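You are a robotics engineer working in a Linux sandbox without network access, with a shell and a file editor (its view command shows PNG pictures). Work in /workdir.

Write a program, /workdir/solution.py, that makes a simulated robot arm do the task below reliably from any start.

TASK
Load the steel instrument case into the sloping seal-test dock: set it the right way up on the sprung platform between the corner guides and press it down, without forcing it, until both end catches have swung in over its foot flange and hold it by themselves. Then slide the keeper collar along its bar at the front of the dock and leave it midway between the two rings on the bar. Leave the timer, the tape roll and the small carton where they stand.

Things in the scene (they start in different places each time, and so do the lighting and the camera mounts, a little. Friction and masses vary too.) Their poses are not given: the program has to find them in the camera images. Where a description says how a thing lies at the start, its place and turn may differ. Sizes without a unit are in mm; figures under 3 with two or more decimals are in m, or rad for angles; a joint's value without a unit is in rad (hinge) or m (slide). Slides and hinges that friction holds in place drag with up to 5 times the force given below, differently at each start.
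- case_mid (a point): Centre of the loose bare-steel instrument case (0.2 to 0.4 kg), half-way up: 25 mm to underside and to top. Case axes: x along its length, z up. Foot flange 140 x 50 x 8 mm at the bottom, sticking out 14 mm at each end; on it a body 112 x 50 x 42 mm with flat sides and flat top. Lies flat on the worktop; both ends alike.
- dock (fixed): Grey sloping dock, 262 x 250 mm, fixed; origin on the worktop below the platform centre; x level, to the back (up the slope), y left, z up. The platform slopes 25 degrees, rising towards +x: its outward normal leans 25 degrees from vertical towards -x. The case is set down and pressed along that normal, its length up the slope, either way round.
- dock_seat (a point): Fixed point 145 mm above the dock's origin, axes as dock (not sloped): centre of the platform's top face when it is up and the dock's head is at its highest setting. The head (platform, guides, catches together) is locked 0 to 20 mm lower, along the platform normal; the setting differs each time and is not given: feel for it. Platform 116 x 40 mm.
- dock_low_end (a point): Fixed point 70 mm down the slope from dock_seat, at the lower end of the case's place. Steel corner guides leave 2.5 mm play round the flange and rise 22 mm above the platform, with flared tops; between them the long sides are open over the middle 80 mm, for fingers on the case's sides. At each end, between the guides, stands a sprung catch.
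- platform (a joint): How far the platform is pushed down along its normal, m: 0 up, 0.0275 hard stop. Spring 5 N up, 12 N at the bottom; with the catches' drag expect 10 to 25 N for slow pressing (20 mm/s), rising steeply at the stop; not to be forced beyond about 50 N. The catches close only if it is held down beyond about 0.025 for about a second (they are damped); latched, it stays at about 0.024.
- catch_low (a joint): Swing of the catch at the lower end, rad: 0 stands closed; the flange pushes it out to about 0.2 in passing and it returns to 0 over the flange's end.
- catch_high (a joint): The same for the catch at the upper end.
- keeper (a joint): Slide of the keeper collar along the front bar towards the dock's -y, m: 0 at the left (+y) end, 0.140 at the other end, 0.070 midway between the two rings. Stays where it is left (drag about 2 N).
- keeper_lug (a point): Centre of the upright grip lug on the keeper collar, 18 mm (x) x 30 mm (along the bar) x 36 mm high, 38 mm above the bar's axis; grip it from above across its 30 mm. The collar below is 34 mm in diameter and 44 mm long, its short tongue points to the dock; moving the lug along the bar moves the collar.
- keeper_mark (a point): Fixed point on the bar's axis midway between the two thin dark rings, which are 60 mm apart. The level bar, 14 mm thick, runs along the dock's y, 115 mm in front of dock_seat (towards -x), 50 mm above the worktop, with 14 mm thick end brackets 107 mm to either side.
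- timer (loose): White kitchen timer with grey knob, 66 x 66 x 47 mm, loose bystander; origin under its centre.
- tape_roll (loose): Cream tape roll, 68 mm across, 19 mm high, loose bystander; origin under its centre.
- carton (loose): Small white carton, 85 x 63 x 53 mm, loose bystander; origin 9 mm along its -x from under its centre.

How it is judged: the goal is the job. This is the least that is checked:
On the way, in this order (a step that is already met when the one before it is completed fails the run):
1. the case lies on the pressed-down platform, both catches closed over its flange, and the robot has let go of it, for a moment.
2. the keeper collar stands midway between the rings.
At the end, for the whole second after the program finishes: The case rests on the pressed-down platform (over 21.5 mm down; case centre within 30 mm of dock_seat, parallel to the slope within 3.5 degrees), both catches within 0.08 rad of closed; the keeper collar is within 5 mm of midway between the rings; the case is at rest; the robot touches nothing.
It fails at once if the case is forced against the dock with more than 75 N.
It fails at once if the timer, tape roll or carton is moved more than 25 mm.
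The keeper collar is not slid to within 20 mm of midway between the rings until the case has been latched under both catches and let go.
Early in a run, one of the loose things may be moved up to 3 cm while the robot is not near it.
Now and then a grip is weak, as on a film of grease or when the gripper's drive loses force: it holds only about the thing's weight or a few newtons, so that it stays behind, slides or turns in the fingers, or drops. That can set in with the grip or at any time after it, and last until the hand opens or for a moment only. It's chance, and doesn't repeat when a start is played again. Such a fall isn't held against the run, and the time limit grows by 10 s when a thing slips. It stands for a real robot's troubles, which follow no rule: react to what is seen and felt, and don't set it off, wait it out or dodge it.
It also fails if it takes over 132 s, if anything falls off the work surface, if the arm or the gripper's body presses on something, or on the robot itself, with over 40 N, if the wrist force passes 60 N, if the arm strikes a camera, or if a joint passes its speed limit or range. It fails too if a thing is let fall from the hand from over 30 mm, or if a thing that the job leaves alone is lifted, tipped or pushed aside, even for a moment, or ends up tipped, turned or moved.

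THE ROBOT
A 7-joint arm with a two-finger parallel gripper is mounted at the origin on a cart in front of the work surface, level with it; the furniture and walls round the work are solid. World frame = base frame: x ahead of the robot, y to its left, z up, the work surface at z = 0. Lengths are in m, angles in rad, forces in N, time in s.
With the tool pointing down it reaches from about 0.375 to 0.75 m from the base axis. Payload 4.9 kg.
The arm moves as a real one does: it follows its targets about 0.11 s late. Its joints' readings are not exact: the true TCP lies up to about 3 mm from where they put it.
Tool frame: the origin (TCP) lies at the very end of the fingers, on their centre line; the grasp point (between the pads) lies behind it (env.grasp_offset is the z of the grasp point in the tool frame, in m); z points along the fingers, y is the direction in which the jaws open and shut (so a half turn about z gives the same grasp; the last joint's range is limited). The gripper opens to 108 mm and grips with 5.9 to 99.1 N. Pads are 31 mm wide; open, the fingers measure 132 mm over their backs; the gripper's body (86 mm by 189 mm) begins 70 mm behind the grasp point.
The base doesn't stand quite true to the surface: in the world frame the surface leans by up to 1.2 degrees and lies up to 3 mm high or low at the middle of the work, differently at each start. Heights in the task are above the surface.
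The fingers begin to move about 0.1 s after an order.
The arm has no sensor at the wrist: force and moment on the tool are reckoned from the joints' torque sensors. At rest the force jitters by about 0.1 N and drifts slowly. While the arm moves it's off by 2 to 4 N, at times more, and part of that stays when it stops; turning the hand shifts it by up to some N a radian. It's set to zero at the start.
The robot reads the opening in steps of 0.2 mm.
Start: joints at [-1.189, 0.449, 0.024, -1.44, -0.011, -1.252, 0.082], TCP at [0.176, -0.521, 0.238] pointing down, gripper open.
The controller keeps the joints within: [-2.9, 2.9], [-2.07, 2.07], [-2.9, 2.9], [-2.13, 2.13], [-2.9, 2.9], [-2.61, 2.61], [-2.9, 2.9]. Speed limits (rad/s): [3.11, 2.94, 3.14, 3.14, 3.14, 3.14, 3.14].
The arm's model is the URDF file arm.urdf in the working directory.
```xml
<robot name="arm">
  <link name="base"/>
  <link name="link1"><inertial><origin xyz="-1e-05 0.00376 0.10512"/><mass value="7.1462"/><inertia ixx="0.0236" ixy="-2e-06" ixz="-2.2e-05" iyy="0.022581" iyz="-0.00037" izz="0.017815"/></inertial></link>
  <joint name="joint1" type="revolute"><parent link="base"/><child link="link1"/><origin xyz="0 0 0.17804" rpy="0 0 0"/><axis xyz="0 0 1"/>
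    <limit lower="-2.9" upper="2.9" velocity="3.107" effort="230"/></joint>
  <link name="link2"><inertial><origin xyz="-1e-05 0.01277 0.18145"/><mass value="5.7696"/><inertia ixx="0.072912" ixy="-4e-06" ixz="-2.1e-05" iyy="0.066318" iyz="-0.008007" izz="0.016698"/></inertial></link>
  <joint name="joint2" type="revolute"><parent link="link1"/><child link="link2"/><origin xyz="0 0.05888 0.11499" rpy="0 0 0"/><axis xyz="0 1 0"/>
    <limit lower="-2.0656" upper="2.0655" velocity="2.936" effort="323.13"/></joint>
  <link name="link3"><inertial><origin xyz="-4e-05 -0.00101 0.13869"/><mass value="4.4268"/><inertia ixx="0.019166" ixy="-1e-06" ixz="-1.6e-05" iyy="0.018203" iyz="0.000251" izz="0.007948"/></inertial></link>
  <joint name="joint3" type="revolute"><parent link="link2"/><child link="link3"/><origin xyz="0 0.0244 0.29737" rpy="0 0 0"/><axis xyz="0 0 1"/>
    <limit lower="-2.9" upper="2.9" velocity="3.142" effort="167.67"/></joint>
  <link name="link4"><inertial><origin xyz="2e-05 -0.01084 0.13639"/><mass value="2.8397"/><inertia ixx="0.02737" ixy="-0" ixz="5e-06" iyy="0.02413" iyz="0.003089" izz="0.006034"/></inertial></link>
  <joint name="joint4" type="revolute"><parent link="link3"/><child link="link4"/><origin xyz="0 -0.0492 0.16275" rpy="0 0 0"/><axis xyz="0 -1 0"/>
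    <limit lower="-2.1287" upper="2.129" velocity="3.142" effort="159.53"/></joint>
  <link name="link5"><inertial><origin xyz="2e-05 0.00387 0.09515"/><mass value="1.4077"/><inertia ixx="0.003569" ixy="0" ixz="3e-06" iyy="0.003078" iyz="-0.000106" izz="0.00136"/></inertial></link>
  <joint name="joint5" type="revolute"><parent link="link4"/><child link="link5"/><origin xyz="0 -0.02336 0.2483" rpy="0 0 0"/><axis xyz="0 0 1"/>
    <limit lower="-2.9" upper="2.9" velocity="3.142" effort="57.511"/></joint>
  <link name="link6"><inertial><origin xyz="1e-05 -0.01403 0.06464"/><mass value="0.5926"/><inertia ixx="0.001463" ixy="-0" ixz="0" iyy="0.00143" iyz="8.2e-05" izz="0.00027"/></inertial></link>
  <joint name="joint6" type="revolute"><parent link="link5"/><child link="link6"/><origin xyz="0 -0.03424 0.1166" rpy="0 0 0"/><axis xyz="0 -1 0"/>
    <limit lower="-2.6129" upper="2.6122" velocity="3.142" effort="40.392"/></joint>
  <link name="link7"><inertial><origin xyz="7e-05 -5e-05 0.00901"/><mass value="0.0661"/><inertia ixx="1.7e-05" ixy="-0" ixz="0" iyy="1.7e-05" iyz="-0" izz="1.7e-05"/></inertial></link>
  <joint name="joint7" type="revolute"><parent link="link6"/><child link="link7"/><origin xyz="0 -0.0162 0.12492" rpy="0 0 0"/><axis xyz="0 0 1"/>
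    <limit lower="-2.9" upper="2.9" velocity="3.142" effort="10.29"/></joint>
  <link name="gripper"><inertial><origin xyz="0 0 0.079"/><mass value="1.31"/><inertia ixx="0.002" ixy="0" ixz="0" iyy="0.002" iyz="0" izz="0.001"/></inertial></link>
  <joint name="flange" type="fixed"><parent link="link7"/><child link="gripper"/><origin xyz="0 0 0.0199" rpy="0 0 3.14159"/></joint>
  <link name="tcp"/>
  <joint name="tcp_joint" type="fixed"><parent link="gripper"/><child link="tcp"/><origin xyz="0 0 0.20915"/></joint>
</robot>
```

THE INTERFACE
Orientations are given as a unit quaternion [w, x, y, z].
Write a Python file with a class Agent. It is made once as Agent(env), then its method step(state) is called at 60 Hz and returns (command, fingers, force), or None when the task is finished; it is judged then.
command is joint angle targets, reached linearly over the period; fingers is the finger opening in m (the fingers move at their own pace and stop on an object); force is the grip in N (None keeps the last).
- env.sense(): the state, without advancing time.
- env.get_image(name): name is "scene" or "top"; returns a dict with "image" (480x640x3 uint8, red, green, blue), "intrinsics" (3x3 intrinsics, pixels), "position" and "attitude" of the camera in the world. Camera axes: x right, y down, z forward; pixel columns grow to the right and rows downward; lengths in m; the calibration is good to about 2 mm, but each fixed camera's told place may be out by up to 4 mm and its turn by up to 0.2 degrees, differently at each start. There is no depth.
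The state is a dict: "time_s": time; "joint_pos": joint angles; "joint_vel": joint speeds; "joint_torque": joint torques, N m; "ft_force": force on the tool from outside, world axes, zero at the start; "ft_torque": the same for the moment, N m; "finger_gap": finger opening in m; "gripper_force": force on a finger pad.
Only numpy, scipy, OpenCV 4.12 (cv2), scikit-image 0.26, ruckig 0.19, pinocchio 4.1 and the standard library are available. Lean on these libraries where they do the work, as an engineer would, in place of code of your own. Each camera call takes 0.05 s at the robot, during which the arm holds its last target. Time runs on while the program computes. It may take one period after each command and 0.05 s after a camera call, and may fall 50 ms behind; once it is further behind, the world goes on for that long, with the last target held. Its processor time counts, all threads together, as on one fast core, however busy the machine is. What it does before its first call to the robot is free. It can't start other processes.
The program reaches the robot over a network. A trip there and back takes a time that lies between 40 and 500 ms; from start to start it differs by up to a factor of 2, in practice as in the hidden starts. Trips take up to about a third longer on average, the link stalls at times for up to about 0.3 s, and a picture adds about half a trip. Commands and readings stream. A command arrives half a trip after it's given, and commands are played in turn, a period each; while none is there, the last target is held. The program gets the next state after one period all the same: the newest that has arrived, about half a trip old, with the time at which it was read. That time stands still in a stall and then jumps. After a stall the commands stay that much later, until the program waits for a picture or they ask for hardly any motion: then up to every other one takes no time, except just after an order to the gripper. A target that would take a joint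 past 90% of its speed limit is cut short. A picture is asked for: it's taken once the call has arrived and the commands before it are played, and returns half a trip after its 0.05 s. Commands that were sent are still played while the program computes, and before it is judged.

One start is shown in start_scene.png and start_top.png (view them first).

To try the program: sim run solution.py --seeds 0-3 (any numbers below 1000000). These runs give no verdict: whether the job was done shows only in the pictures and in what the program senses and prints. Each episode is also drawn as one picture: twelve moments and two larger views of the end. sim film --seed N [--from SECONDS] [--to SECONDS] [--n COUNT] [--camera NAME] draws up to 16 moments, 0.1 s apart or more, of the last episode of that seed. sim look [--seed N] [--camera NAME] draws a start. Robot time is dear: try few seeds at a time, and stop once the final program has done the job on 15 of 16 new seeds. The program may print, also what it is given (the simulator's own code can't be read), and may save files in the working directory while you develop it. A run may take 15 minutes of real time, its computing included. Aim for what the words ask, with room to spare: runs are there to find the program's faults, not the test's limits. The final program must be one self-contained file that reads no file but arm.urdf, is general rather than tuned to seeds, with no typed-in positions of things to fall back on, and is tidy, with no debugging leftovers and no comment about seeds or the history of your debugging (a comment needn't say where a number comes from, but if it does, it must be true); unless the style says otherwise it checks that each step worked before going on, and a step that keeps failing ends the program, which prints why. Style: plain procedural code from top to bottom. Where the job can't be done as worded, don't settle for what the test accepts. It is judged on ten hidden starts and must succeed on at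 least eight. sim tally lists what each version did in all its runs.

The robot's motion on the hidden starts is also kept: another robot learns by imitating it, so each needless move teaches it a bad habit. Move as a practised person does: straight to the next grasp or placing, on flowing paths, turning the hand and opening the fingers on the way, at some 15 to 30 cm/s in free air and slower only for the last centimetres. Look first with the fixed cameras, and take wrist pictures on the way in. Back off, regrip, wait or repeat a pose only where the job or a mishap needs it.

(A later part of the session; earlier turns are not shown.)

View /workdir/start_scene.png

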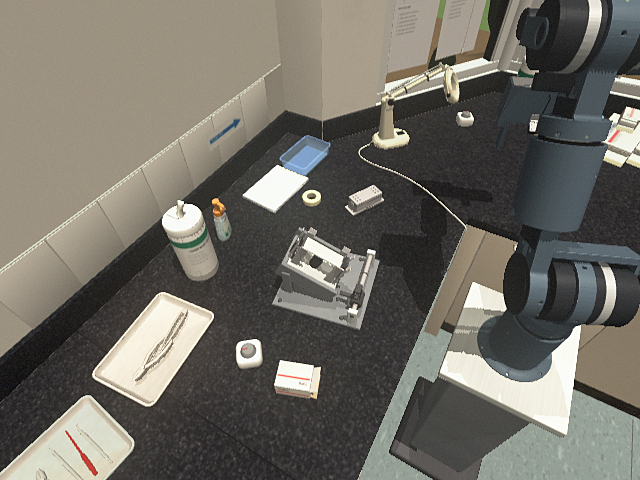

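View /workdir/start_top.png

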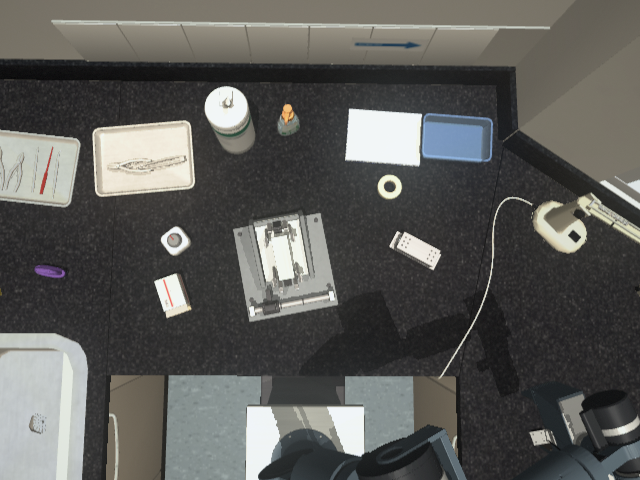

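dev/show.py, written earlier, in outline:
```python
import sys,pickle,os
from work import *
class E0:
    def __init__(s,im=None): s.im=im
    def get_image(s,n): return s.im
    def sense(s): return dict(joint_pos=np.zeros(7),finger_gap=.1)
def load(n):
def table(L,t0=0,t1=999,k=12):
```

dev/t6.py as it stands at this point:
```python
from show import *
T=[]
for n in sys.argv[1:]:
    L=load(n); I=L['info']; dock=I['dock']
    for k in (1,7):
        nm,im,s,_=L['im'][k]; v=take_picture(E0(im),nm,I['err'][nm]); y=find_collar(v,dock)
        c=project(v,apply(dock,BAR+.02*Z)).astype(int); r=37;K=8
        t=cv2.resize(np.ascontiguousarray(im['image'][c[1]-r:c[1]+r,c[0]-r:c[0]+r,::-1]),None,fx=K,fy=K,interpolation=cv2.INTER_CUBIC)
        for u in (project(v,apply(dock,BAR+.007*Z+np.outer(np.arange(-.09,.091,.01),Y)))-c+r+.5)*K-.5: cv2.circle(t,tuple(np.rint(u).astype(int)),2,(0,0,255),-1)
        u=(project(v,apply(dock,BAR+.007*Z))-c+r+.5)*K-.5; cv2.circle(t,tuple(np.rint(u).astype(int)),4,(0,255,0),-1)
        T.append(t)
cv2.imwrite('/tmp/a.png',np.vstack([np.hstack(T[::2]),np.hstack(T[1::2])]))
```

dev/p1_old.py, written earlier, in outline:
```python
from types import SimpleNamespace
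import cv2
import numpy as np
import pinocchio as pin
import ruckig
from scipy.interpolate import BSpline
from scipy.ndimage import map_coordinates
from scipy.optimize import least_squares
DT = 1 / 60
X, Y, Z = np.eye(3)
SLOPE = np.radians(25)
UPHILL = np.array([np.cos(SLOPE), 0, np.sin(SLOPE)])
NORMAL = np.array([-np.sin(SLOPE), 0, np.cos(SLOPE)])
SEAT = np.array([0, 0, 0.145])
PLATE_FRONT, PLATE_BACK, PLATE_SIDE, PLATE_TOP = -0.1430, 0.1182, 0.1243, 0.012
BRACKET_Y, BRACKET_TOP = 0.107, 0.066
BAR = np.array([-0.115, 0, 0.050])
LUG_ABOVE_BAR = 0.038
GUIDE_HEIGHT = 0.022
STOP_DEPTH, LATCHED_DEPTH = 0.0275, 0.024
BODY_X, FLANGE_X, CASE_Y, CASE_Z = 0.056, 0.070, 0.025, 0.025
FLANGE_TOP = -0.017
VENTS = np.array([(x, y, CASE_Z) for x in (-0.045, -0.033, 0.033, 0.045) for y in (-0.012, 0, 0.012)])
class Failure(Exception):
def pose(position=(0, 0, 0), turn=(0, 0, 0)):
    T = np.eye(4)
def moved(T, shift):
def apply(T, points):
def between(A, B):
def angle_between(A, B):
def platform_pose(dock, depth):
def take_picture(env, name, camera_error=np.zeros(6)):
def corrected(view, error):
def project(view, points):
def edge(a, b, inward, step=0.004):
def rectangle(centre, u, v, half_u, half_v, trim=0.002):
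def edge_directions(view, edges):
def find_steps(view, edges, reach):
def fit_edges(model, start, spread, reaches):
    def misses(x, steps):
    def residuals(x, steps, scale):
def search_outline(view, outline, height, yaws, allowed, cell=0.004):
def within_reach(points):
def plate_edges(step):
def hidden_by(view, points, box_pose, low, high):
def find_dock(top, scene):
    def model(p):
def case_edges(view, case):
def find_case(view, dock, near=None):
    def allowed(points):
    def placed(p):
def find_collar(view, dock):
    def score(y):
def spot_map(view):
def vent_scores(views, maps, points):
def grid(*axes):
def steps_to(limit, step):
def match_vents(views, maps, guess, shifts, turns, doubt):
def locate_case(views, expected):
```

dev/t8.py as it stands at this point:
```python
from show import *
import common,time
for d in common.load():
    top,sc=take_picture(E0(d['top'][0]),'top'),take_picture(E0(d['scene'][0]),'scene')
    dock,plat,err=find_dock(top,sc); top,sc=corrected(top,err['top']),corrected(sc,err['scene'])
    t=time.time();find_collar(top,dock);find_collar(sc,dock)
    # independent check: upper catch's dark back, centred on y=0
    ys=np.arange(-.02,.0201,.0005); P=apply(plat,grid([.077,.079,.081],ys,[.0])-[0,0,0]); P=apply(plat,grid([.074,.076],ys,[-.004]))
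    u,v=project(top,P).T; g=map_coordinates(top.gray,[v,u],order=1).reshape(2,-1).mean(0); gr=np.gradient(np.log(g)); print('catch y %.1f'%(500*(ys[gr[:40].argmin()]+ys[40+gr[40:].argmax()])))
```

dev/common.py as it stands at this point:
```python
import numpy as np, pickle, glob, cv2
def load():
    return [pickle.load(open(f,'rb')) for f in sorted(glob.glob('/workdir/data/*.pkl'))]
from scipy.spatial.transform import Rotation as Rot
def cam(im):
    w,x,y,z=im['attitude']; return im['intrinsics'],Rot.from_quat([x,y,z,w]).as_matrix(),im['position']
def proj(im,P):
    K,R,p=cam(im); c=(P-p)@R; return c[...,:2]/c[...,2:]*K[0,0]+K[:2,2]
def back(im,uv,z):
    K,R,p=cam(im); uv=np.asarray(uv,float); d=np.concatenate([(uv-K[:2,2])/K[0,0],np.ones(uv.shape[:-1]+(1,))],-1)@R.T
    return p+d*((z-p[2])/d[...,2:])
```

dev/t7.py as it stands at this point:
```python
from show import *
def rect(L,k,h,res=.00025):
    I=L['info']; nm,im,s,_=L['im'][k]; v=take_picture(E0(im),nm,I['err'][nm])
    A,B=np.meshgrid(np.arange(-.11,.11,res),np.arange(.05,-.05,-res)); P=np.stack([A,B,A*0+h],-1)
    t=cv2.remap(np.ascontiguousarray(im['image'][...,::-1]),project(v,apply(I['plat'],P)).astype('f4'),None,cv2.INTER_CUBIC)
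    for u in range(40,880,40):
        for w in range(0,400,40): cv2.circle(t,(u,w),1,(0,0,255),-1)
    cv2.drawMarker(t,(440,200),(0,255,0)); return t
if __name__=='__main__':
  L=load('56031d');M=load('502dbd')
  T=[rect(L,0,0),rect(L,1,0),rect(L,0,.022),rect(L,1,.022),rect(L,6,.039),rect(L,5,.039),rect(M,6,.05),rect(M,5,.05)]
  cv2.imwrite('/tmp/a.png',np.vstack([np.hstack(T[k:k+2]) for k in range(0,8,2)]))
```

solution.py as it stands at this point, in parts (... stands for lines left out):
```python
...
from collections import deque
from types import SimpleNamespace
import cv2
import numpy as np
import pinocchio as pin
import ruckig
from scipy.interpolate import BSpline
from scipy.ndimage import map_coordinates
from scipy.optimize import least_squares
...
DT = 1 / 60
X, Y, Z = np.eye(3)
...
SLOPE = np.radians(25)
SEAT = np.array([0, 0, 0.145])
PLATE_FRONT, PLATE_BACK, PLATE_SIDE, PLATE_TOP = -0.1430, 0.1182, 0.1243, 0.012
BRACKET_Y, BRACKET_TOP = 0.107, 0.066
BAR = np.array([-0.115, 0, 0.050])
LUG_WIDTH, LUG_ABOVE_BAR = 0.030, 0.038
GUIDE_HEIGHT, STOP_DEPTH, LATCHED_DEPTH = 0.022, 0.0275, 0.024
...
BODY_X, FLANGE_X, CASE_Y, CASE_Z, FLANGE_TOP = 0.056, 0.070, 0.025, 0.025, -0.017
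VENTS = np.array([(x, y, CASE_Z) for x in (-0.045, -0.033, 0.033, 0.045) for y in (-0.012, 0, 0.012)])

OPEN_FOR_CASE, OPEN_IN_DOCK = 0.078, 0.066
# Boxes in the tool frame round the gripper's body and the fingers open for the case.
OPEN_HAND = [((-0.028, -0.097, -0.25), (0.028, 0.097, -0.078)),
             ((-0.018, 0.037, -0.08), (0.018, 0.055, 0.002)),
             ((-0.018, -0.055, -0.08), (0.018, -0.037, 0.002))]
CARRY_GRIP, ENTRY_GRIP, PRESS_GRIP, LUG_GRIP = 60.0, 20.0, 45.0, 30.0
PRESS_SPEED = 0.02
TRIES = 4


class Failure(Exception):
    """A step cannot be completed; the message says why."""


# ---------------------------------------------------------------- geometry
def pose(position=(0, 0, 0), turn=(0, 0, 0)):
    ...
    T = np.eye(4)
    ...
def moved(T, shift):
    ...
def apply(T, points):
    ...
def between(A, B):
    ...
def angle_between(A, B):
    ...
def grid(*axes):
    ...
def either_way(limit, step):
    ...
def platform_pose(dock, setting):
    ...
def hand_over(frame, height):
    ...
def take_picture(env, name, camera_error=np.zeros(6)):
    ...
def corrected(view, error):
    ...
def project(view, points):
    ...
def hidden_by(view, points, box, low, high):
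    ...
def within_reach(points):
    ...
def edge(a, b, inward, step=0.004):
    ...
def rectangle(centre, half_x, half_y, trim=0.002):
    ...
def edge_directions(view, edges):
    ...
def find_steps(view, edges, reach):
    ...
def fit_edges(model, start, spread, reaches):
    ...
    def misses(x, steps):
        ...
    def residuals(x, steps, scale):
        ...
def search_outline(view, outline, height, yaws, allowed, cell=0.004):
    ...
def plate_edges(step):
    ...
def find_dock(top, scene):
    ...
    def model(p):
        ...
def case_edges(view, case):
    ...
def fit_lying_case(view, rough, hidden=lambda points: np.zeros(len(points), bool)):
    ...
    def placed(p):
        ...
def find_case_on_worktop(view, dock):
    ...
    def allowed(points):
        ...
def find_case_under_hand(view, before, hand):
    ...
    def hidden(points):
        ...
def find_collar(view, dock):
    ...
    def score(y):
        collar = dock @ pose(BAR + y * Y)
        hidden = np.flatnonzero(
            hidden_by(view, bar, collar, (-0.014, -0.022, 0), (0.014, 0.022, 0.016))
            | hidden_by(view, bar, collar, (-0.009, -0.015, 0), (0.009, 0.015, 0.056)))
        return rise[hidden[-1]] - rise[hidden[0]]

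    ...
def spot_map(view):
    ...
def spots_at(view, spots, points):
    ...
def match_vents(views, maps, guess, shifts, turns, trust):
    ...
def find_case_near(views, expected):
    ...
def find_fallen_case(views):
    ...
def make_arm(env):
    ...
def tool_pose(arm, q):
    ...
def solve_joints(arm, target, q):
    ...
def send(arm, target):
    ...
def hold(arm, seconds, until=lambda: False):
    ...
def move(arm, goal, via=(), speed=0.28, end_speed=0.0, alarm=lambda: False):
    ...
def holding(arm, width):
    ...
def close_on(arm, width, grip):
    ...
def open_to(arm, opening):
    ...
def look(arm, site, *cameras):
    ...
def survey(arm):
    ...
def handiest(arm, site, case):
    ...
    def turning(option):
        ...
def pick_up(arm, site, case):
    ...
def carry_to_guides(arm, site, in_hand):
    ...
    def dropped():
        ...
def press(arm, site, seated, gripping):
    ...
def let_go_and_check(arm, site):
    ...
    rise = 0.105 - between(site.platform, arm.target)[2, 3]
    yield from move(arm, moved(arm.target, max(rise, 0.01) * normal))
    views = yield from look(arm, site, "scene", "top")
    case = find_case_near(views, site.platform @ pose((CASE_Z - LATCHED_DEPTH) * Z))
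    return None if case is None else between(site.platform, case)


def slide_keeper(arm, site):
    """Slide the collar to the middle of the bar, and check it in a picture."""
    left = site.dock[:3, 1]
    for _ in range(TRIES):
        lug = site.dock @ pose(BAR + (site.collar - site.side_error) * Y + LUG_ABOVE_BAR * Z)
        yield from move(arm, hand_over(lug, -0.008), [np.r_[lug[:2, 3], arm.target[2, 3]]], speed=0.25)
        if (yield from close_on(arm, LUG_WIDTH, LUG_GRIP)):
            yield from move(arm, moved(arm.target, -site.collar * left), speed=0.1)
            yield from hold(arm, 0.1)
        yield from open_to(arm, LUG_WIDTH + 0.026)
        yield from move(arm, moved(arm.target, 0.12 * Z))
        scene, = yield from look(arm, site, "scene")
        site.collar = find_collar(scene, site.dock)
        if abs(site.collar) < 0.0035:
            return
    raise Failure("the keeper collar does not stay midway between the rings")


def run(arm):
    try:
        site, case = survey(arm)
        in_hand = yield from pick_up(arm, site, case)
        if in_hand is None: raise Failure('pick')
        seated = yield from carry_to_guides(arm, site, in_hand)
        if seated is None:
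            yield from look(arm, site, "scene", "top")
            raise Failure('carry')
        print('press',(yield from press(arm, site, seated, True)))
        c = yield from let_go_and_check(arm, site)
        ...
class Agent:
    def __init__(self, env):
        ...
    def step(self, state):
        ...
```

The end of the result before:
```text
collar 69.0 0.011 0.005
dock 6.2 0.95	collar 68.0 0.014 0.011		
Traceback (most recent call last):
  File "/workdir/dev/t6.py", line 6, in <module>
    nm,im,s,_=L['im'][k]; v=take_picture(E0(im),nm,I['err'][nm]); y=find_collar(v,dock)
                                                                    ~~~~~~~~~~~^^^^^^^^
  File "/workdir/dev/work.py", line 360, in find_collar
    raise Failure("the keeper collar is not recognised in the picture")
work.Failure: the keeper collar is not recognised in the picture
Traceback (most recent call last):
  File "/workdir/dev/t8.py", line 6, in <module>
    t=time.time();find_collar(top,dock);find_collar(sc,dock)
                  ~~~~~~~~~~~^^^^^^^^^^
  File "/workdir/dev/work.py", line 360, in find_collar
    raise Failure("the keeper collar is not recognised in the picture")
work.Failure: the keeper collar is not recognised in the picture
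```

```bash
cd /workdir/dev; sed -i 's/if max(scores) < 0.02:/if max(scores) < 0.0:/' work.py; sed 's|        return cv2.mean(contrast, mask)\[0\]|        if abs(y-.045)<1e-5: cv2.imwrite("/tmp/b.png",np.hstack([mask*200,np.clip(contrast*500+128,0,255),dark*200]).astype("u1"))\n&|' work.py > w2.py; python3 -c "
from show import *
import w2
L=load('f024a6');I=L['info'];nm,im,s,_=L['im'][1]; w2.find_collar(take_picture(E0(im),nm,I['err'][nm]),I['dock'])"
```

View /tmp/b.png

```text
collar 43.0 0.015 0.011
```

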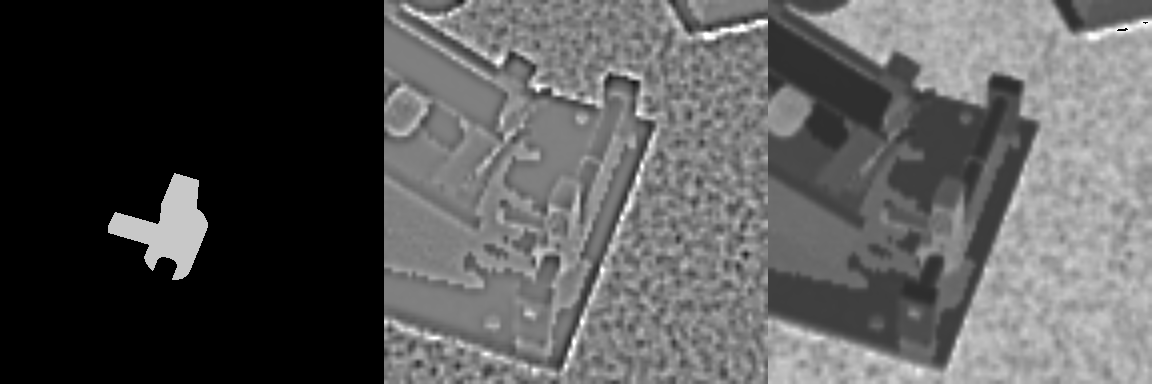

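```bash
cd /workdir/dev; python3 t6.py 8e1d2d f024a6 502dbd; cat >> t8.py <<'E'
    import p1_old as o; top.name='old'; o.find_collar(top,dock)
E
python3 t8.py | paste - - - - -
```

```text
collar 69.0 0.011 0.005
collar 2.0 0.01 0.006
collar 43.0 0.015 0.011
collar -3.0 0.018 0.013
collar 55.0 0.013 0.006
collar 4.0 0.009 0.005
dock 6.2 0.95	collar 68.0 0.014 0.011	collar 69.0 0.011 0.005	catch y 2.0	collar old 0.068 1.15
dock 1.2 0.95	collar 58.0 0.017 0.011	collar 54.0 0.013 0.007	catch y 1.8	collar old 0.057 0.72
dock 3.6 0.91	collar 44.0 0.01 0.007	collar 43.0 0.015 0.011	catch y -0.2	collar old 0.045 0.67
dock 2.9 0.92	collar 68.0 0.019 0.007	collar 67.0 0.018 0.01	catch y 1.0	collar old 0.069 0.98
dock 17.5 0.91	collar 62.0 0.021 0.009	collar 63.0 0.01 0.004	catch y 2.8	collar old 0.062 1.07
dock 9.7 0.94	collar 44.0 0.018 0.008	collar 43.0 0.016 0.008	catch y 1.0	collar old 0.044 0.84
dock 5.8 0.92	collar 48.0 0.016 0.006	collar 46.0 0.017 0.01	catch y -2.0	collar old 0.048 0.91
dock -0.7 0.92	collar 51.0 0.019 0.008	collar 49.0 0.017 0.007	catch y -1.7	collar old 0.051 1.04
dock 12.5 0.95	collar 61.0 0.018 0.008	collar 57.0 0.024 0.016	catch y 2.0	collar old 0.061 0.97
dock 16.9 0.94	collar 63.0 0.013 0.005	collar 63.0 0.008 0.003	catch y 2.3	collar old 0.062 0.78
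dock 10.8 0.92	collar 37.0 0.018 0.009	collar 36.0 0.012 0.009	catch y 1.0	collar old 0.037 1.3
dock 10.0 0.91	collar 35.0 0.016 0.005	collar 35.0 0.009 0.004	catch y -2.2	collar old 0.034 0.91
dock 1.0 0.92	collar 47.0 0.021 0.008	collar 45.0 0.024 0.011	catch y -2.5	collar old 0.046 1.26
dock 4.0 0.9	collar 54.0 0.012 0.005	collar 50.0 0.018 0.012	catch y 1.0	collar old 0.053 0.76
dock 7.6 0.95	collar 61.0 0.015 0.006	collar 60.0 0.012 0.007	catch y -3.0	collar old 0.06 0.89
dock 17.3 0.95	collar 59.0 0.015 0.006	collar 59.0 0.014 0.005	catch y 0.3	collar old 0.059 0.87
dock 2.4 0.95	collar 37.0 0.02 0.007	collar 34.0 0.023 0.015	catch y 0.3	collar old 0.036 1.24
dock 1.9 0.95	collar 63.0 0.017 0.006	collar 63.0 0.014 0.008	catch y 2.0	collar old 0.063 0.8
dock 10.6 0.92	collar 64.0 0.016 0.009	collar 62.0 0.014 0.01	catch y 1.3	collar old 0.064 0.99
dock 15.5 0.94	collar 67.0 0.016 0.006	collar 67.0 0.015 0.005	catch y 3.8	collar old 0.067 0.93
dock -0.8 0.87	collar 53.0 0.013 0.006	collar 53.0 0.009 0.004	catch y 1.0	collar old 0.053 0.61
dock 5.9 0.94	collar 56.0 0.012 0.006	collar 53.0 0.016 0.008	catch y 2.5	collar old 0.054 0.52
dock 16.0 0.95	collar 56.0 0.016 0.011	collar 56.0 0.014 0.009	catch y -1.7	collar old 0.057 0.85
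dock 12.5 0.92	collar 69.0 0.014 0.008	collar 67.0 0.009 0.006	catch y -1.0	collar old 0.069 0.63
```

```bash
cd /workdir/dev; cat > t9.py <<'E'
from show import *
import common,io,contextlib,itertools
src=open('/workdir/dev/work.py').read()
DD=[]
with contextlib.redirect_stdout(io.StringIO()):
  for d in common.load():
    top,sc=take_picture(E0(d['top'][0]),'top'),take_picture(E0(d['scene'][0]),'scene')
    dock,plat,err=find_dock(top,sc); top,sc=corrected(top,err['top']),corrected(sc,err['scene']); DD.append((sc,dock,find_collar(top,dock)))
FF=[]
for n in ('8e1d2d','f024a6','502dbd'):
    L=load(n);I=L['info'];nm,im,s,_=L['im'][7];FF.append((take_picture(E0(im),nm,I['err'][nm]),I['dock']))
for tr,sg,lug in itertools.product(('60 / (patch + 20)','-np.log(patch + 10)'),('0.7','1.2'),('0.056','0.054','0.058')):
    g={}; exec(src.replace('60 / (patch + 20)',tr).replace('1.2 * zoom',sg+' * zoom').replace('0.015, 0.056','0.015, '+lug),g)
    with contextlib.redirect_stdout(io.StringIO()):
        e=np.array([g['find_collar'](v,d)-y for v,d,y in DD])*1e3; f=[g['find_collar'](*a)*1e3 for a in FF]
    print(tr,sg,lug,e.mean().round(2),e.std().round(2),e.min().round(),e.max().round(),np.array(f))
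E
python3 t9.py
```

```text
60 / (patch + 20) 0.7 0.056 -1.42 1.61 -5.0 1.0 [ 2.0 -3.0  4.0]
60 / (patch + 20) 0.7 0.054 -1.29 1.59 -5.0 1.0 [ 1.0 -3.0  4.0]
60 / (patch + 20) 0.7 0.058 -1.42 1.68 -5.0 2.0 [ 2.0 -3.0  6.0]
60 / (patch + 20) 1.2 0.056 -1.29 1.49 -4.0 1.0 [ 2.0 -3.0  4.0]
60 / (patch + 20) 1.2 0.054 -1.17 1.67 -5.0 2.0 [ 1.0 -3.0  4.0]
60 / (patch + 20) 1.2 0.058 -1.33 1.7 -5.0 2.0 [ 2.0 -3.0  4.0]
-np.log(patch + 10) 0.7 0.056 -1.04 1.57 -4.0 1.0 [ 2.0 -3.0  3.0]
-np.log(patch + 10) 0.7 0.054 -0.79 1.5 -5.0 1.0 [ 1.0 -3.0  4.0]
-np.log(patch + 10) 0.7 0.058 -1.04 1.79 -5.0 2.0 [ 2.0 -3.0  6.0]
-np.log(patch + 10) 1.2 0.056 -1.17 1.6 -4.0 1.0 [ 2.0 -3.0  3.0]
-np.log(patch + 10) 1.2 0.054 -1.04 1.7 -5.0 2.0 [ 1.0 -3.0  4.0]
-np.log(patch + 10) 1.2 0.058 -1.12 1.76 -5.0 2.0 [ 2.0 -3.0  4.0]
```

```bash
cd /workdir/dev; python3 - <<'E'
s=open('work.py').read()
a=s.index('def slide_keeper'); b=s.index('def run(')
s=s[:a]+'''def slide_keeper(arm, site):
    """Slide the collar to the middle of the bar, withdraw out of the top camera's way and check."""
    left = site.dock[:3, 1]
    for _ in range(TRIES):
        lug = site.dock @ pose(BAR + (site.collar - site.side_error) * Y + LUG_ABOVE_BAR * Z)
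        yield from move(arm, hand_over(lug, -0.008), [np.r_[lug[:2, 3], arm.target[2, 3]]], speed=0.25)
        gripped = yield from close_on(arm, LUG_WIDTH, LUG_GRIP)
        if gripped:
            way = site.collar + np.sign(site.collar) * COLLAR_LAG
            yield from move(arm, moved(arm.target, -way * left), speed=0.1)
            yield from hold(arm, 0.1)
            gripped = holding(arm, LUG_WIDTH)
        yield from open_to(arm, OPEN_IN_DOCK)
        yield from move(arm, moved(arm.target, 0.1 * Z - 0.2 * left), [arm.target[:3, 3] + 0.12 * Z])
        top, = yield from look(arm, site, "top")
        site.collar = find_collar(top, site.dock)
        if abs(site.collar) < 0.0035:
            return
        if gripped and abs(site.collar) < 0.008:
            site.side_error += site.collar
    raise Failure("the keeper collar does not stay midway between the rings")


'''+s[b:]
s=s.replace("PRESS_SPEED = 0.02\n","PRESS_SPEED = 0.02\nCOLLAR_LAG = 0.0018  # how far the collar trails the target as the arm yields to its drag\n")
s=s.replace("if max(scores) < 0.0:","if max(scores) < 0.003:")
open('work.py','w').write(s)
E
cat > exp.py <<'E'

def press(arm, site, seated, gripping):
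    axes = site.platform[:3, :3]
    aim = (arm.target[:3, 3] - seated[:3, 3]) @ axes
    arm.grip=20; out=[]; last=1
    while 1:
        force = (arm.state["ft_force"] - arm.rest_force) @ axes
        h=(tool_pose(arm, arm.state["joint_pos"])[:3, 3] - seated[:3, 3]) @ axes[:, 2]
        if h<last-(.003 if h>-.026 else .0007) and h<.004: last=h; out.append('%.1f:%.0f,%.0f,%.0f'%(h*1e3,*force))
        if force[2]>36 or aim[2]<-.033: break
        aim[2]-=(.02 if aim[2]>.0 else .012 if aim[2]>-.025 else .002)*DT
        yield from send(arm, moved(seated, axes @ aim))
    yield from hold(arm,.6)
    print(' '.join(out),'end',np.round((arm.state["ft_force"] - arm.rest_force) @ axes))
E
cat work.py exp.py logger.py > trial.py; cd ..; sim run dev/trial.py --seeds 2-9 | grep -v drawn
```

```text
seed 2: ran (24.12 s, 0.36 s of it while the program computed)
  peaks (forces smoothed over 0.04 s; joint_speed as a share of its limit): {'wrist_N': 38.29, 'joint_speed': 0.38}
  printed:
    /workdir/logs/01becf.pkl
    dock 1.2 0.95
    collar 58.0 0.017 0.011
    case [ 524.6 -179.8   22.6] 0.92
    under [16.4  7.6] 0.1 29.4 0.83
    vents [-1.  6.  3.] 0.0 [3.9 0.  0.  4. ]
    4.0:-1,0,2 0.3:-3,-0,7 -2.8:-5,-0,13 -5.8:-10,1,20 -8.9:-14,2,28 -12.2:-14,1,28 -15.5:-15,1,29 -18.6:-14,2,30 end [-12.   0.  39.]
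    press None
    vents [-6.5  0.5  8. ] -6.9 [3.  1.5 0.  3.8]
    collar 2.0 0.018 0.009
seed 3: ran (27.04 s, 0.56 s of it while the program computed)
  peaks (forces smoothed over 0.04 s; joint_speed as a share of its limit): {'wrist_N': 38.83, 'joint_speed': 0.24}
  printed:
    /workdir/logs/072a9e.pkl
    dock 2.9 0.92
    collar 68.0 0.019 0.007
    case [ 465.1 -203.7   23.7] 0.84
    under [20.6 -4.1] -0.3 27.1 0.87
    vents [ 1.5 -1.5 -1.5] 0.0 [0.  3.8 0.  3.8]
    3.8:0,-0,0 -0.5:-1,-0,6 -3.7:-1,1,7 -6.8:-1,-0,9 -10.1:-0,1,9 -13.3:-0,1,11 -16.4:1,0,8 -19.6:1,0,10 -22.7:1,1,11 -25.7:1,0,11 -26.4:0,1,11 end [-3.  4. 42.]
    press None
    vents [-0.5 -1.  -1. ] -0.9 [2.6 3.6 0.  3.9]
    collar -1.0 0.017 0.007
seed 4: ran (27.72 s, 0.47 s of it while the program computed)
  peaks (forces smoothed over 0.04 s; joint_speed as a share of its limit): {'wrist_N': 40.84, 'joint_speed': 0.26}
  printed:
    /workdir/logs/6960d0.pkl
    dock 9.7 0.94
    collar 44.0 0.018 0.008
    case [ 529.4 -163.    29.1] 0.89
    under [-1.   1.1] -0.0 33.9 0.88
    vents [2.  2.  1.5] 0.9 [2.7 0.8 0.  3.9]
    3.9:-0,2,2 0.7:-1,1,1 -2.3:-1,-0,7 -5.3:-2,1,8 -8.3:-1,1,10 -11.9:-1,-0,11 -15.1:-1,-0,9 -18.3:-1,-1,10 -21.5:-1,1,10 -24.5:-1,0,11 -26.0:-0,-1,11 -26.7:-0,-0,11 end [-8. -0. 43.]
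    press None
    vents [ 0.5  0.  -0.5] -0.9 [3.6 3.5 1.7 3.7]
    collar 1.0 0.017 0.007
seed 5: ran (30.25 s, 0.63 s of it while the program computed)
  peaks (forces smoothed over 0.04 s; joint_speed as a share of its limit): {'wrist_N': 18.04, 'joint_speed': 0.33}
  printed:
    /workdir/logs/4396b6.pkl
    dock -0.7 0.92
    collar 51.0 0.019 0.008
    case [ 401.8 -178.7   19.7] 0.89
    under [-0.1  1.3] -0.2 37.4 0.97
    vents [1.5 2.5 0.5] 0.0 [3.2 0.  0.  4. ]
    2.9:-0,0,1 -0.2:-1,-1,5 -3.5:-0,-1,6 -6.7:0,-0,7 -9.7:0,0,7 -12.7:-0,1,9 -15.8:-1,1,9 -19.0:-1,-0,11 -22.0:-1,0,13 -25.1:-1,1,11 -26.0:-1,1,10 -26.7:-1,1,11 -27.5:-1,1,11 -28.2:-0,1,11 -28.9:-1,0,12 -29.6:-1,1,12 -30.3:-1,1,10 -31.0:-1,0,10 -31.8:-0,1,11 end [-0.  1. 12.]
    press None
    vents [-1.  1.  0.] 0.0 [3.  0.1 2.2 3.8]
    collar 1.0 0.023 0.011
seed 6: ran (27.83 s, 0.55 s of it while the program computed)
  peaks (forces smoothed over 0.04 s; joint_speed as a share of its limit): {'wrist_N': 37.99, 'joint_speed': 0.32}
  printed:
    /workdir/logs/578aa0.pkl
    dock 5.8 0.92
    collar 48.0 0.016 0.006
    case [ 591.  -337.3   29. ] 1.0
    under [-2.7  0.7] 0.5 36.3 0.89
    vents [ 7.   2.  -1.5] -0.9 [1.8 3.7 0.  3.8]
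    2.5:-0,-1,3 -1.1:-0,-0,7 -4.2:-2,1,7 -7.3:-2,-0,9 -10.4:-1,0,10 -13.6:-1,-1,12 -16.9:-1,-1,9 -19.9:-2,1,11 -23.1:-1,1,10 -26.0:-1,1,13 -26.8:-1,0,12 -27.5:-1,2,12 end [-4.  2. 40.]
    press None
    vents [ 0.   0.  -0.5] -0.9 [3.8 3.4 1.8 3.7]
    collar -1.0 0.014 0.005
seed 7: ran (26.82 s, 0.89 s of it while the program computed)
  peaks (forces smoothed over 0.04 s; joint_speed as a share of its limit): {'wrist_N': 43.13, 'joint_speed': 0.32}
  printed:
    /workdir/logs/a1b2ed.pkl
    dock 17.5 0.91
    collar 62.0 0.021 0.009
    case [ 486.9 -114.2   22.1] 0.89
    under [-1.2  0.2] 0.1 28.9 0.9
    vents [4.5 1.5 1. ] -2.6 [2.8 0.  0.  4. ]
    3.9:3,-1,2 -1.6:4,-2,7 -4.8:3,-2,9 -8.0:2,-1,10 -11.1:-1,-0,10 -14.2:-1,0,11 -17.9:-1,-0,10 -21.0:-1,-1,11 -24.2:-1,-1,11 -26.0:-0,-0,10 -26.8:-1,-1,11 -27.5:-1,-1,11 -28.2:-1,-1,11 end [-8. -5. 45.]
    press None
    vents [ 0.5  0.5 -1. ] -4.3 [2.5 0.  0.  3.9]
    collar 2.0 0.017 0.008
seed 8: ran (27.85 s, 0.85 s of it while the program computed)
  peaks (forces smoothed over 0.04 s; joint_speed as a share of its limit): {'wrist_N': 40.71, 'joint_speed': 0.4}
  printed:
    /workdir/logs/186321.pkl
    dock 10.8 0.92
    collar 37.0 0.018 0.009
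    case [ 539.9 -297.7   27.8] 0.91
    under [15.6 -3.8] -0.8 29.1 0.8
    vents [-1.   2.   0.5] 1.7 [3.9 0.1 0.  4. ]
    3.9:1,0,-0 0.9:2,-1,4 -2.3:1,-0,6 -5.5:0,-1,7 -8.6:-0,-1,9 -11.6:-1,-1,11 -14.7:0,-0,7 -18.0:-0,-1,9 -21.1:0,-0,10 -24.5:-1,-1,10 -26.0:-0,-1,11 -26.7:-5,-1,31 end [-7. -1. 39.]
    press None
    vents [ 0.5 -0.5 -2. ] 0.0 [3.4 1.8 0.  4. ]
    collar 0.0 0.018 0.01
seed 9: ran (25.08 s, 0.37 s of it while the program computed)
  peaks (forces smoothed over 0.04 s; joint_speed as a share of its limit): {'wrist_N': 46.54, 'joint_speed': 0.32}
  printed:
    /workdir/logs/feeedb.pkl
    dock 12.5 0.95
    collar 61.0 0.018 0.008
    case [ 597.3 -193.8   22.5] 0.91
    under [19.4  4.2] 0.2 29.8 0.89
    vents [1.  3.5 4. ] -0.9 [0.2 3.1 0.  4. ]
    3.8:-0,-1,1 0.7:-0,-1,5 -2.5:-0,-1,8 -5.5:-0,-2,8 -8.5:-1,-2,9 -11.7:-1,-2,10 -14.7:1,-2,9 -17.9:1,-3,10 -21.0:-0,-3,11 -24.1:1,-2,11 -26.0:-1,-3,11 end [-6.  2. 49.]
    press None
    vents [-0.5 -0.5  1. ] -0.9 [3.  2.8 0.  3.7]
    collar 0.0 0.015 0.009
8 run
```

```bash
cd /workdir/dev; cat > exp.py <<'E'

def press(arm, site, seated, gripping):
    axes = site.platform[:3, :3]
    aim = (arm.target[:3, 3] - seated[:3, 3]) @ axes
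    arm.grip=95
    def go(p,v):
        nonlocal aim
        p=np.array(p)*.001; n=int(np.linalg.norm(p-aim)/v/DT)+1; a=aim.copy()
        for k in range(n):
            if np.linalg.norm(arm.state['ft_force']-arm.rest_force)>40: return
            aim=a+(p-a)*(k+1)/n; yield from send(arm, moved(seated, axes @ aim))
    yield from go((-2,0,0),.02)
    yield from go((-2,0,-8),.006)
    yield from go((7,0,-8),.004)
    yield from look(arm,site,'scene','top')
    yield from go((-2,0,-8),.01)
    yield from go((-2,0,-16),.004)
    yield from look(arm,site,'scene','top')
    raise Failure('exp')
E
cat work.py exp.py logger.py > trial.py; cd ..; sim run dev/trial.py --seeds 2 | tee /tmp/o; set -- $(grep -o '[0-9a-f]\{6\}.pkl' /tmp/o | cut -c1-6); python3 dev/show.py $1 11 29 12; cd dev; python3 -c "
from t7 import *
L=load('$1');M=load('01becf')
T=[rect(L,k,-.005) for k in (0,1,6,5,8,7)]+[rect(M,k,-.005) for k in (6,5)]
cv2.imwrite('/tmp/a.png',np.vstack([np.hstack(T[k:k+2]) for k in range(0,8,2)]))"
```

View /tmp/a.png

```text
seed 2: ran (17.83 s, 0.4 s of it while the program computed)
  peaks (forces smoothed over 0.04 s; joint_speed as a share of its limit): {'wrist_N': 44.0, 'joint_speed': 0.38}
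  printed:
    /workdir/logs/fa445c.pkl
    dock 1.2 0.95
    collar 58.0 0.017 0.011
    case [ 524.6 -179.8   22.6] 0.92
    under [16.3  7.7] 0.1 29.5 0.84
    vents [-1.  6.  3.] 0.0 [4. 0. 0. 4.]
    Stopped: exp.
seed 2 drawn, picture: /workdir/pics/film_45_2.png
1 run
 504 11.03 [-1.0 -6.0 10.5] [-0.2 -6.0 20.2] F [-1.1 -0.8 -0.6] M [-1.3  8.2  0.3] gap 49.7 95
 516 11.18 [-1.0 -6.0  9.3] [-0.4 -6.0 17.2] F [-0.8  0.8 -0.9] M [-1.9  8.5  0.4] gap 49.7 95
 528 11.41 [-1.0 -6.0  8.1] [-0.6 -6.0 12.7] F [-0.6  0.1  0.6] M [-2.3  6.7 -0.1] gap 49.7 95
 540 11.57 [-1.0 -6.0  6.9] [-0.7 -5.9 10.4] F [-1.4  0.5  3.6] M [-0.3  4.3 -0.5] gap 49.7 95
 552 11.83 [-1.0 -6.0  5.8] [-0.7 -6.1  8.9] F [0.6 1.5 4.6] M [1.0 4.3 1.0] gap 49.7 95
 564 11.97 [-1.0 -6.0  4.6] [-0.8 -6.3  8.0] F [0.6 1.3 5.5] M [0.7 3.7 0.8] gap 49.7 95
 576 12.23 [-1.0 -6.0  3.4] [-1.1 -6.4  6.3] F [0.4 0.5 5.7] M [-1.1  3.5  0.3] gap 49.7 95
 588 12.43 [-0.8 -6.0  2.5] [-1.3 -6.3  5.1] F [-0.7 -0.3  7.6] M [-1.9  4.7  0.3] gap 49.7 95
 600 12.62 [-0.0 -6.0  2.5] [-1.4 -6.3  4.1] F [-3.1 -0.2 13.7] M [-1.4  6.8  0.6] gap 49.7 95
 612 12.80 [ 0.8 -6.0  2.5] [-1.4 -6.3  3.3] F [-4.7 -0.1 19.5] M [-1.0  9.0  1.2] gap 49.7 95
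 624 13.03 [ 1.6 -6.0  2.5] [-1.4 -6.2  2.9] F [-7.8 -0.5 23.2] M [-2.2 14.8  2.7] gap 49.7 95
 636 13.21 [ 2.4 -6.0  2.5] [-1.4 -6.2  2.7] F [-10.5  -0.3  25.6] M [-1.1 18.1  2.0] gap 49.7 95
 648 13.39 [ 3.2 -6.0  2.5] [-1.4 -6.2  2.6] F [-12.2   0.1  26.3] M [-0.2 21.2  1.9] gap 49.7 95
 660 13.61 [ 4.0 -6.0  2.5] [-1.4 -6.2  2.4] F [-15.2   0.8  27.8] M [ 0.8 26.1  1.6] gap 49.7 95
 672 13.83 [ 4.8 -6.0  2.5] [-1.4 -6.2  2.2] F [-17.0   1.5  28.9] M [ 2.9 30.8  2.1] gap 49.7 95
 684 13.95 [ 5.6 -6.0  2.5] [-1.4 -6.3  2.1] F [-18.4   1.8  29.4] M [ 3.3 33.3  2.1] gap 49.7 95
 696 14.23 [ 6.0 -6.0  2.5] [-1.3 -6.3  1.9] F [-21.4   2.9  31.4] M [ 5.1 39.2  2.1] gap 49.7 95
 708 15.37 [ 6.0 -6.0  2.5] [-1.3 -6.3  1.6] F [-25.4   4.2  34.1] M [ 6.9 47.5  1.9] gap 49.7 95
```

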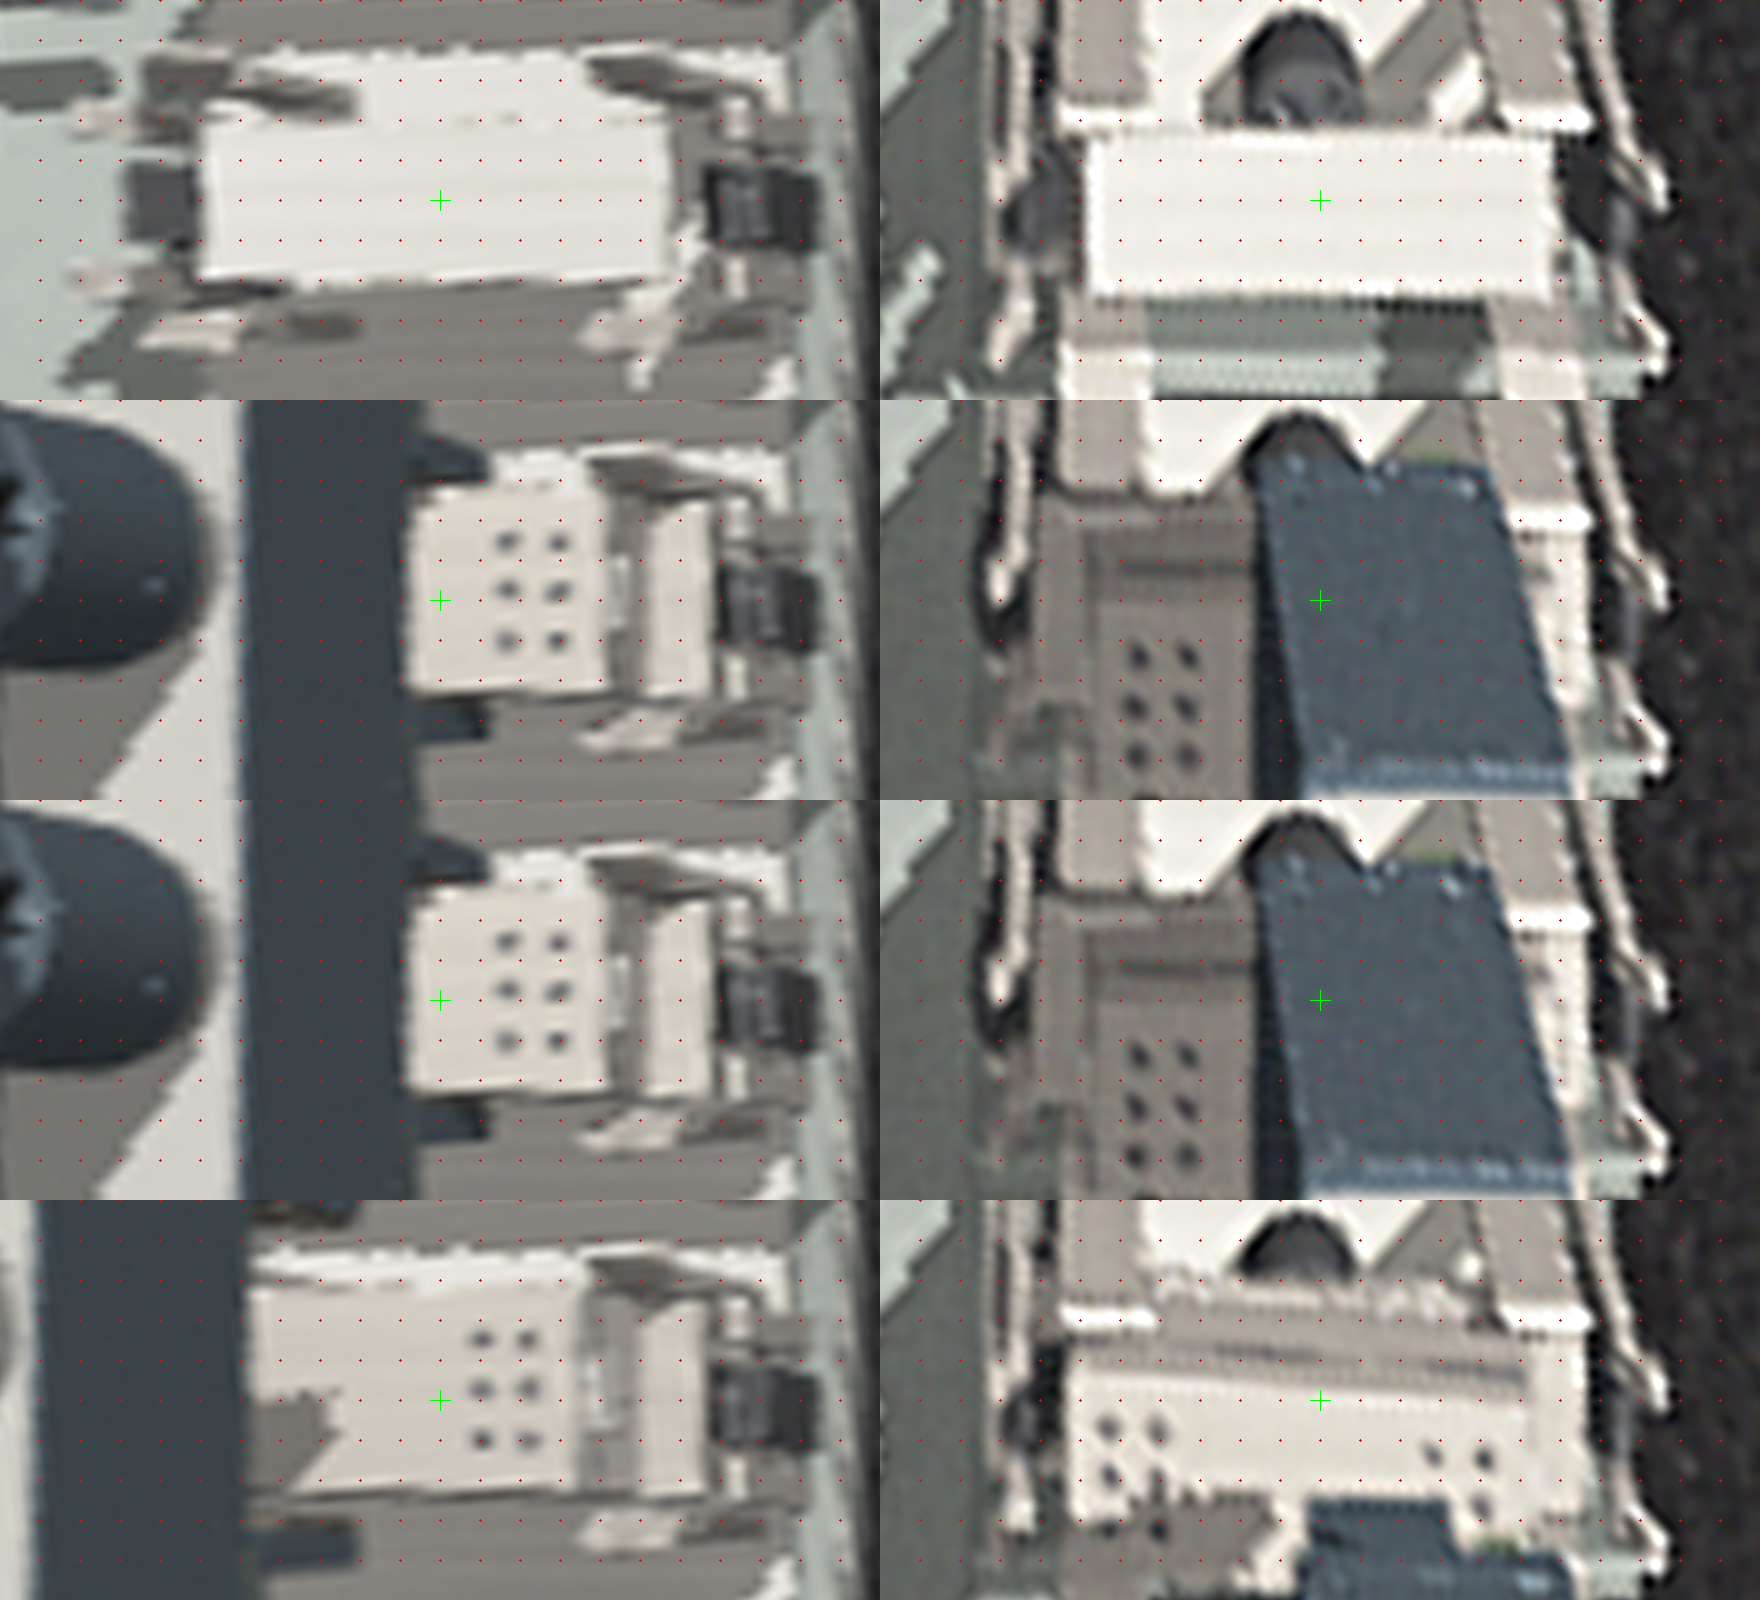

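```bash
cd /workdir/dev; python3 - <<'E'
s=open('exp.py').read()
a=s.index("    yield from go((-2,0,-8),.006)")
s=s[:a]+'''    yield from go((-2,0,-5.5),.006)
    for k in range(60*8):
        f=(arm.state["ft_force"] - arm.rest_force) @ axes
        if f[0]<-28: break
        aim[0]+=.0015*DT; aim[2]+=max(f[2]-8,0)*.00012*DT
        yield from send(arm, moved(seated, axes @ aim))
    yield from look(arm,site,'scene','top')
    raise Failure('exp')
'''
open('exp.py','w').write(s)
E
cat work.py exp.py logger.py > trial.py; cd ..; sim run dev/trial.py --seeds 2 | tee /tmp/o; set -- $(grep -o '[0-9a-f]\{6\}.pkl' /tmp/o | cut -c1-6); python3 dev/show.py $1 11 29 20
```

```text
seed 2: ran (22.5 s, 0.37 s of it while the program computed)
  peaks (forces smoothed over 0.04 s; joint_speed as a share of its limit): {'wrist_N': 27.73, 'joint_speed': 0.38}
  printed:
    /workdir/logs/fba553.pkl
    dock 1.2 0.95
    collar 58.0 0.017 0.011
    case [ 524.6 -179.8   22.6] 0.92
    under [16.3  7.6] 0.2 29.4 0.83
    vents [-1.  6.  3.] 0.0 [4. 0. 0. 4.]
    Stopped: exp.
seed 2 drawn, picture: /workdir/pics/film_46_2.png
1 run
 520 11.28 [-1.0 -6.0  8.9] [-0.6 -6.0 14.9] F [-0.8  1.3  0.5] M [-3.1  8.6  0.2] gap 49.7 95
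 540 11.55 [-1.0 -6.0  7.0] [-0.7 -6.0 10.4] F [-1.0  0.2  3.9] M [-0.3  4.5 -0.1] gap 49.7 95
 560 11.95 [-1.0 -6.0  5.0] [-0.8 -6.3  8.0] F [0.8 1.3 5.5] M [0.5 3.5 0.8] gap 49.7 95
 580 12.28 [-0.5 -6.0  5.0] [-1.2 -6.4  5.9] F [0.2 0.2 5.9] M [-1.4  3.3  0.2] gap 49.7 95
 600 12.62 [-0.0 -6.0  5.1] [-1.2 -6.3  4.9] F [-2.6 -1.0  8.8] M [-3.4  8.1  0.7] gap 49.7 95
 620 12.93 [ 0.5 -6.0  5.2] [-1.2 -6.2  4.8] F [-3.9 -1.4 10.2] M [-2.9 10.3  0.8] gap 49.7 95
 640 13.26 [ 1.0 -6.0  5.4] [-1.2 -6.2  4.6] F [-5.2 -0.8 11.1] M [-2.2 12.3  0.3] gap 49.7 95
 660 13.61 [ 1.5 -6.0  5.6] [-1.2 -6.3  4.6] F [-6.5 -0.5 12.0] M [-1.4 14.3  0.2] gap 49.7 95
 680 13.94 [ 2.0 -6.0  5.8] [-1.2 -6.3  4.5] F [-6.9 -0.1 11.2] M [-0.3 15.9  0.5] gap 49.7 95
 700 14.27 [ 2.5 -6.0  6.0] [-1.2 -6.3  4.6] F [-7.9  0.4 10.3] M [ 0.4 18.2  0.6] gap 49.7 95
 720 14.61 [ 3.0 -6.0  6.2] [-1.1 -6.3  4.7] F [-8.6  1.1 10.3] M [ 0.6 20.8  0.8] gap 49.7 95
 740 14.91 [ 3.5 -6.0  6.3] [-1.0 -6.3  4.8] F [-9.7  1.1 10.0] M [ 1.3 22.6  0.6] gap 49.7 95
 760 15.28 [ 4.0 -6.0  6.5] [-0.9 -6.3  4.8] F [-11.4   1.7  10.3] M [ 1.6 24.9  0.6] gap 49.7 95
 780 15.61 [ 4.5 -6.0  6.7] [-0.8 -6.3  4.9] F [-12.0   2.3  10.8] M [ 1.5 27.0  0.6] gap 49.7 95
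 800 15.95 [ 5.0 -6.0  6.9] [-0.7 -6.3  5.0] F [-13.4   2.7  10.8] M [ 1.6 29.6  0.4] gap 49.7 95
 820 16.28 [ 5.5 -6.0  7.1] [-0.6 -6.4  5.1] F [-13.9   2.6  10.4] M [ 2.3 31.8  0.9] gap 49.7 95
 840 16.58 [ 6.0 -6.0  7.2] [-0.5 -6.4  5.2] F [-14.7   2.9  10.0] M [ 2.6 33.7  1.0] gap 49.7 95
 860 16.94 [ 6.5 -6.0  7.4] [-0.4 -6.4  5.2] F [-15.9   2.5   9.9] M [ 3.8 36.1  0.8] gap 49.7 95
 880 17.23 [ 7.0 -6.0  7.5] [-0.3 -6.4  5.3] F [-17.0   2.7   9.4] M [ 4.4 37.7  0.6] gap 49.7 95
 900 17.61 [ 7.5 -6.0  7.6] [-0.2 -6.4  5.4] F [-18.3   2.7   9.5] M [ 5.4 40.4  0.8] gap 49.7 95
 920 17.94 [ 8.0 -6.0  7.8] [-0.1 -6.5  5.5] F [-19.7   2.7  10.2] M [ 5.6 42.8  0.7] gap 49.7 95
 940 18.23 [ 8.5 -6.0  7.9] [-0.0 -6.5  5.5] F [-19.9   3.2  10.9] M [ 5.5 45.0  1.2] gap 49.7 95
 960 18.54 [ 9.0 -6.0  8.1] [ 0.1 -6.5  5.6] F [-21.1   3.6  10.9] M [ 6.0 47.0  1.0] gap 49.7 95
 980 18.88 [ 9.5 -6.0  8.3] [ 0.2 -6.6  5.7] F [-22.0   3.9  10.8] M [ 5.9 49.4  1.1] gap 49.7 95
1000 19.22 [10.0 -6.0  8.5] [ 0.4 -6.6  5.9] F [-23.2   4.2  10.9] M [ 5.9 51.0  0.8] gap 49.7 95
1020 19.57 [10.5 -6.0  8.7] [ 0.5 -6.7  6.0] F [-24.6   4.3  11.5] M [ 6.3 53.1  0.4] gap 49.7 95
1040 19.90 [11.0 -6.0  8.9] [ 0.6 -6.7  6.1] F [-25.3   4.1  11.7] M [ 6.1 54.6  0.3] gap 49.7 95
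```

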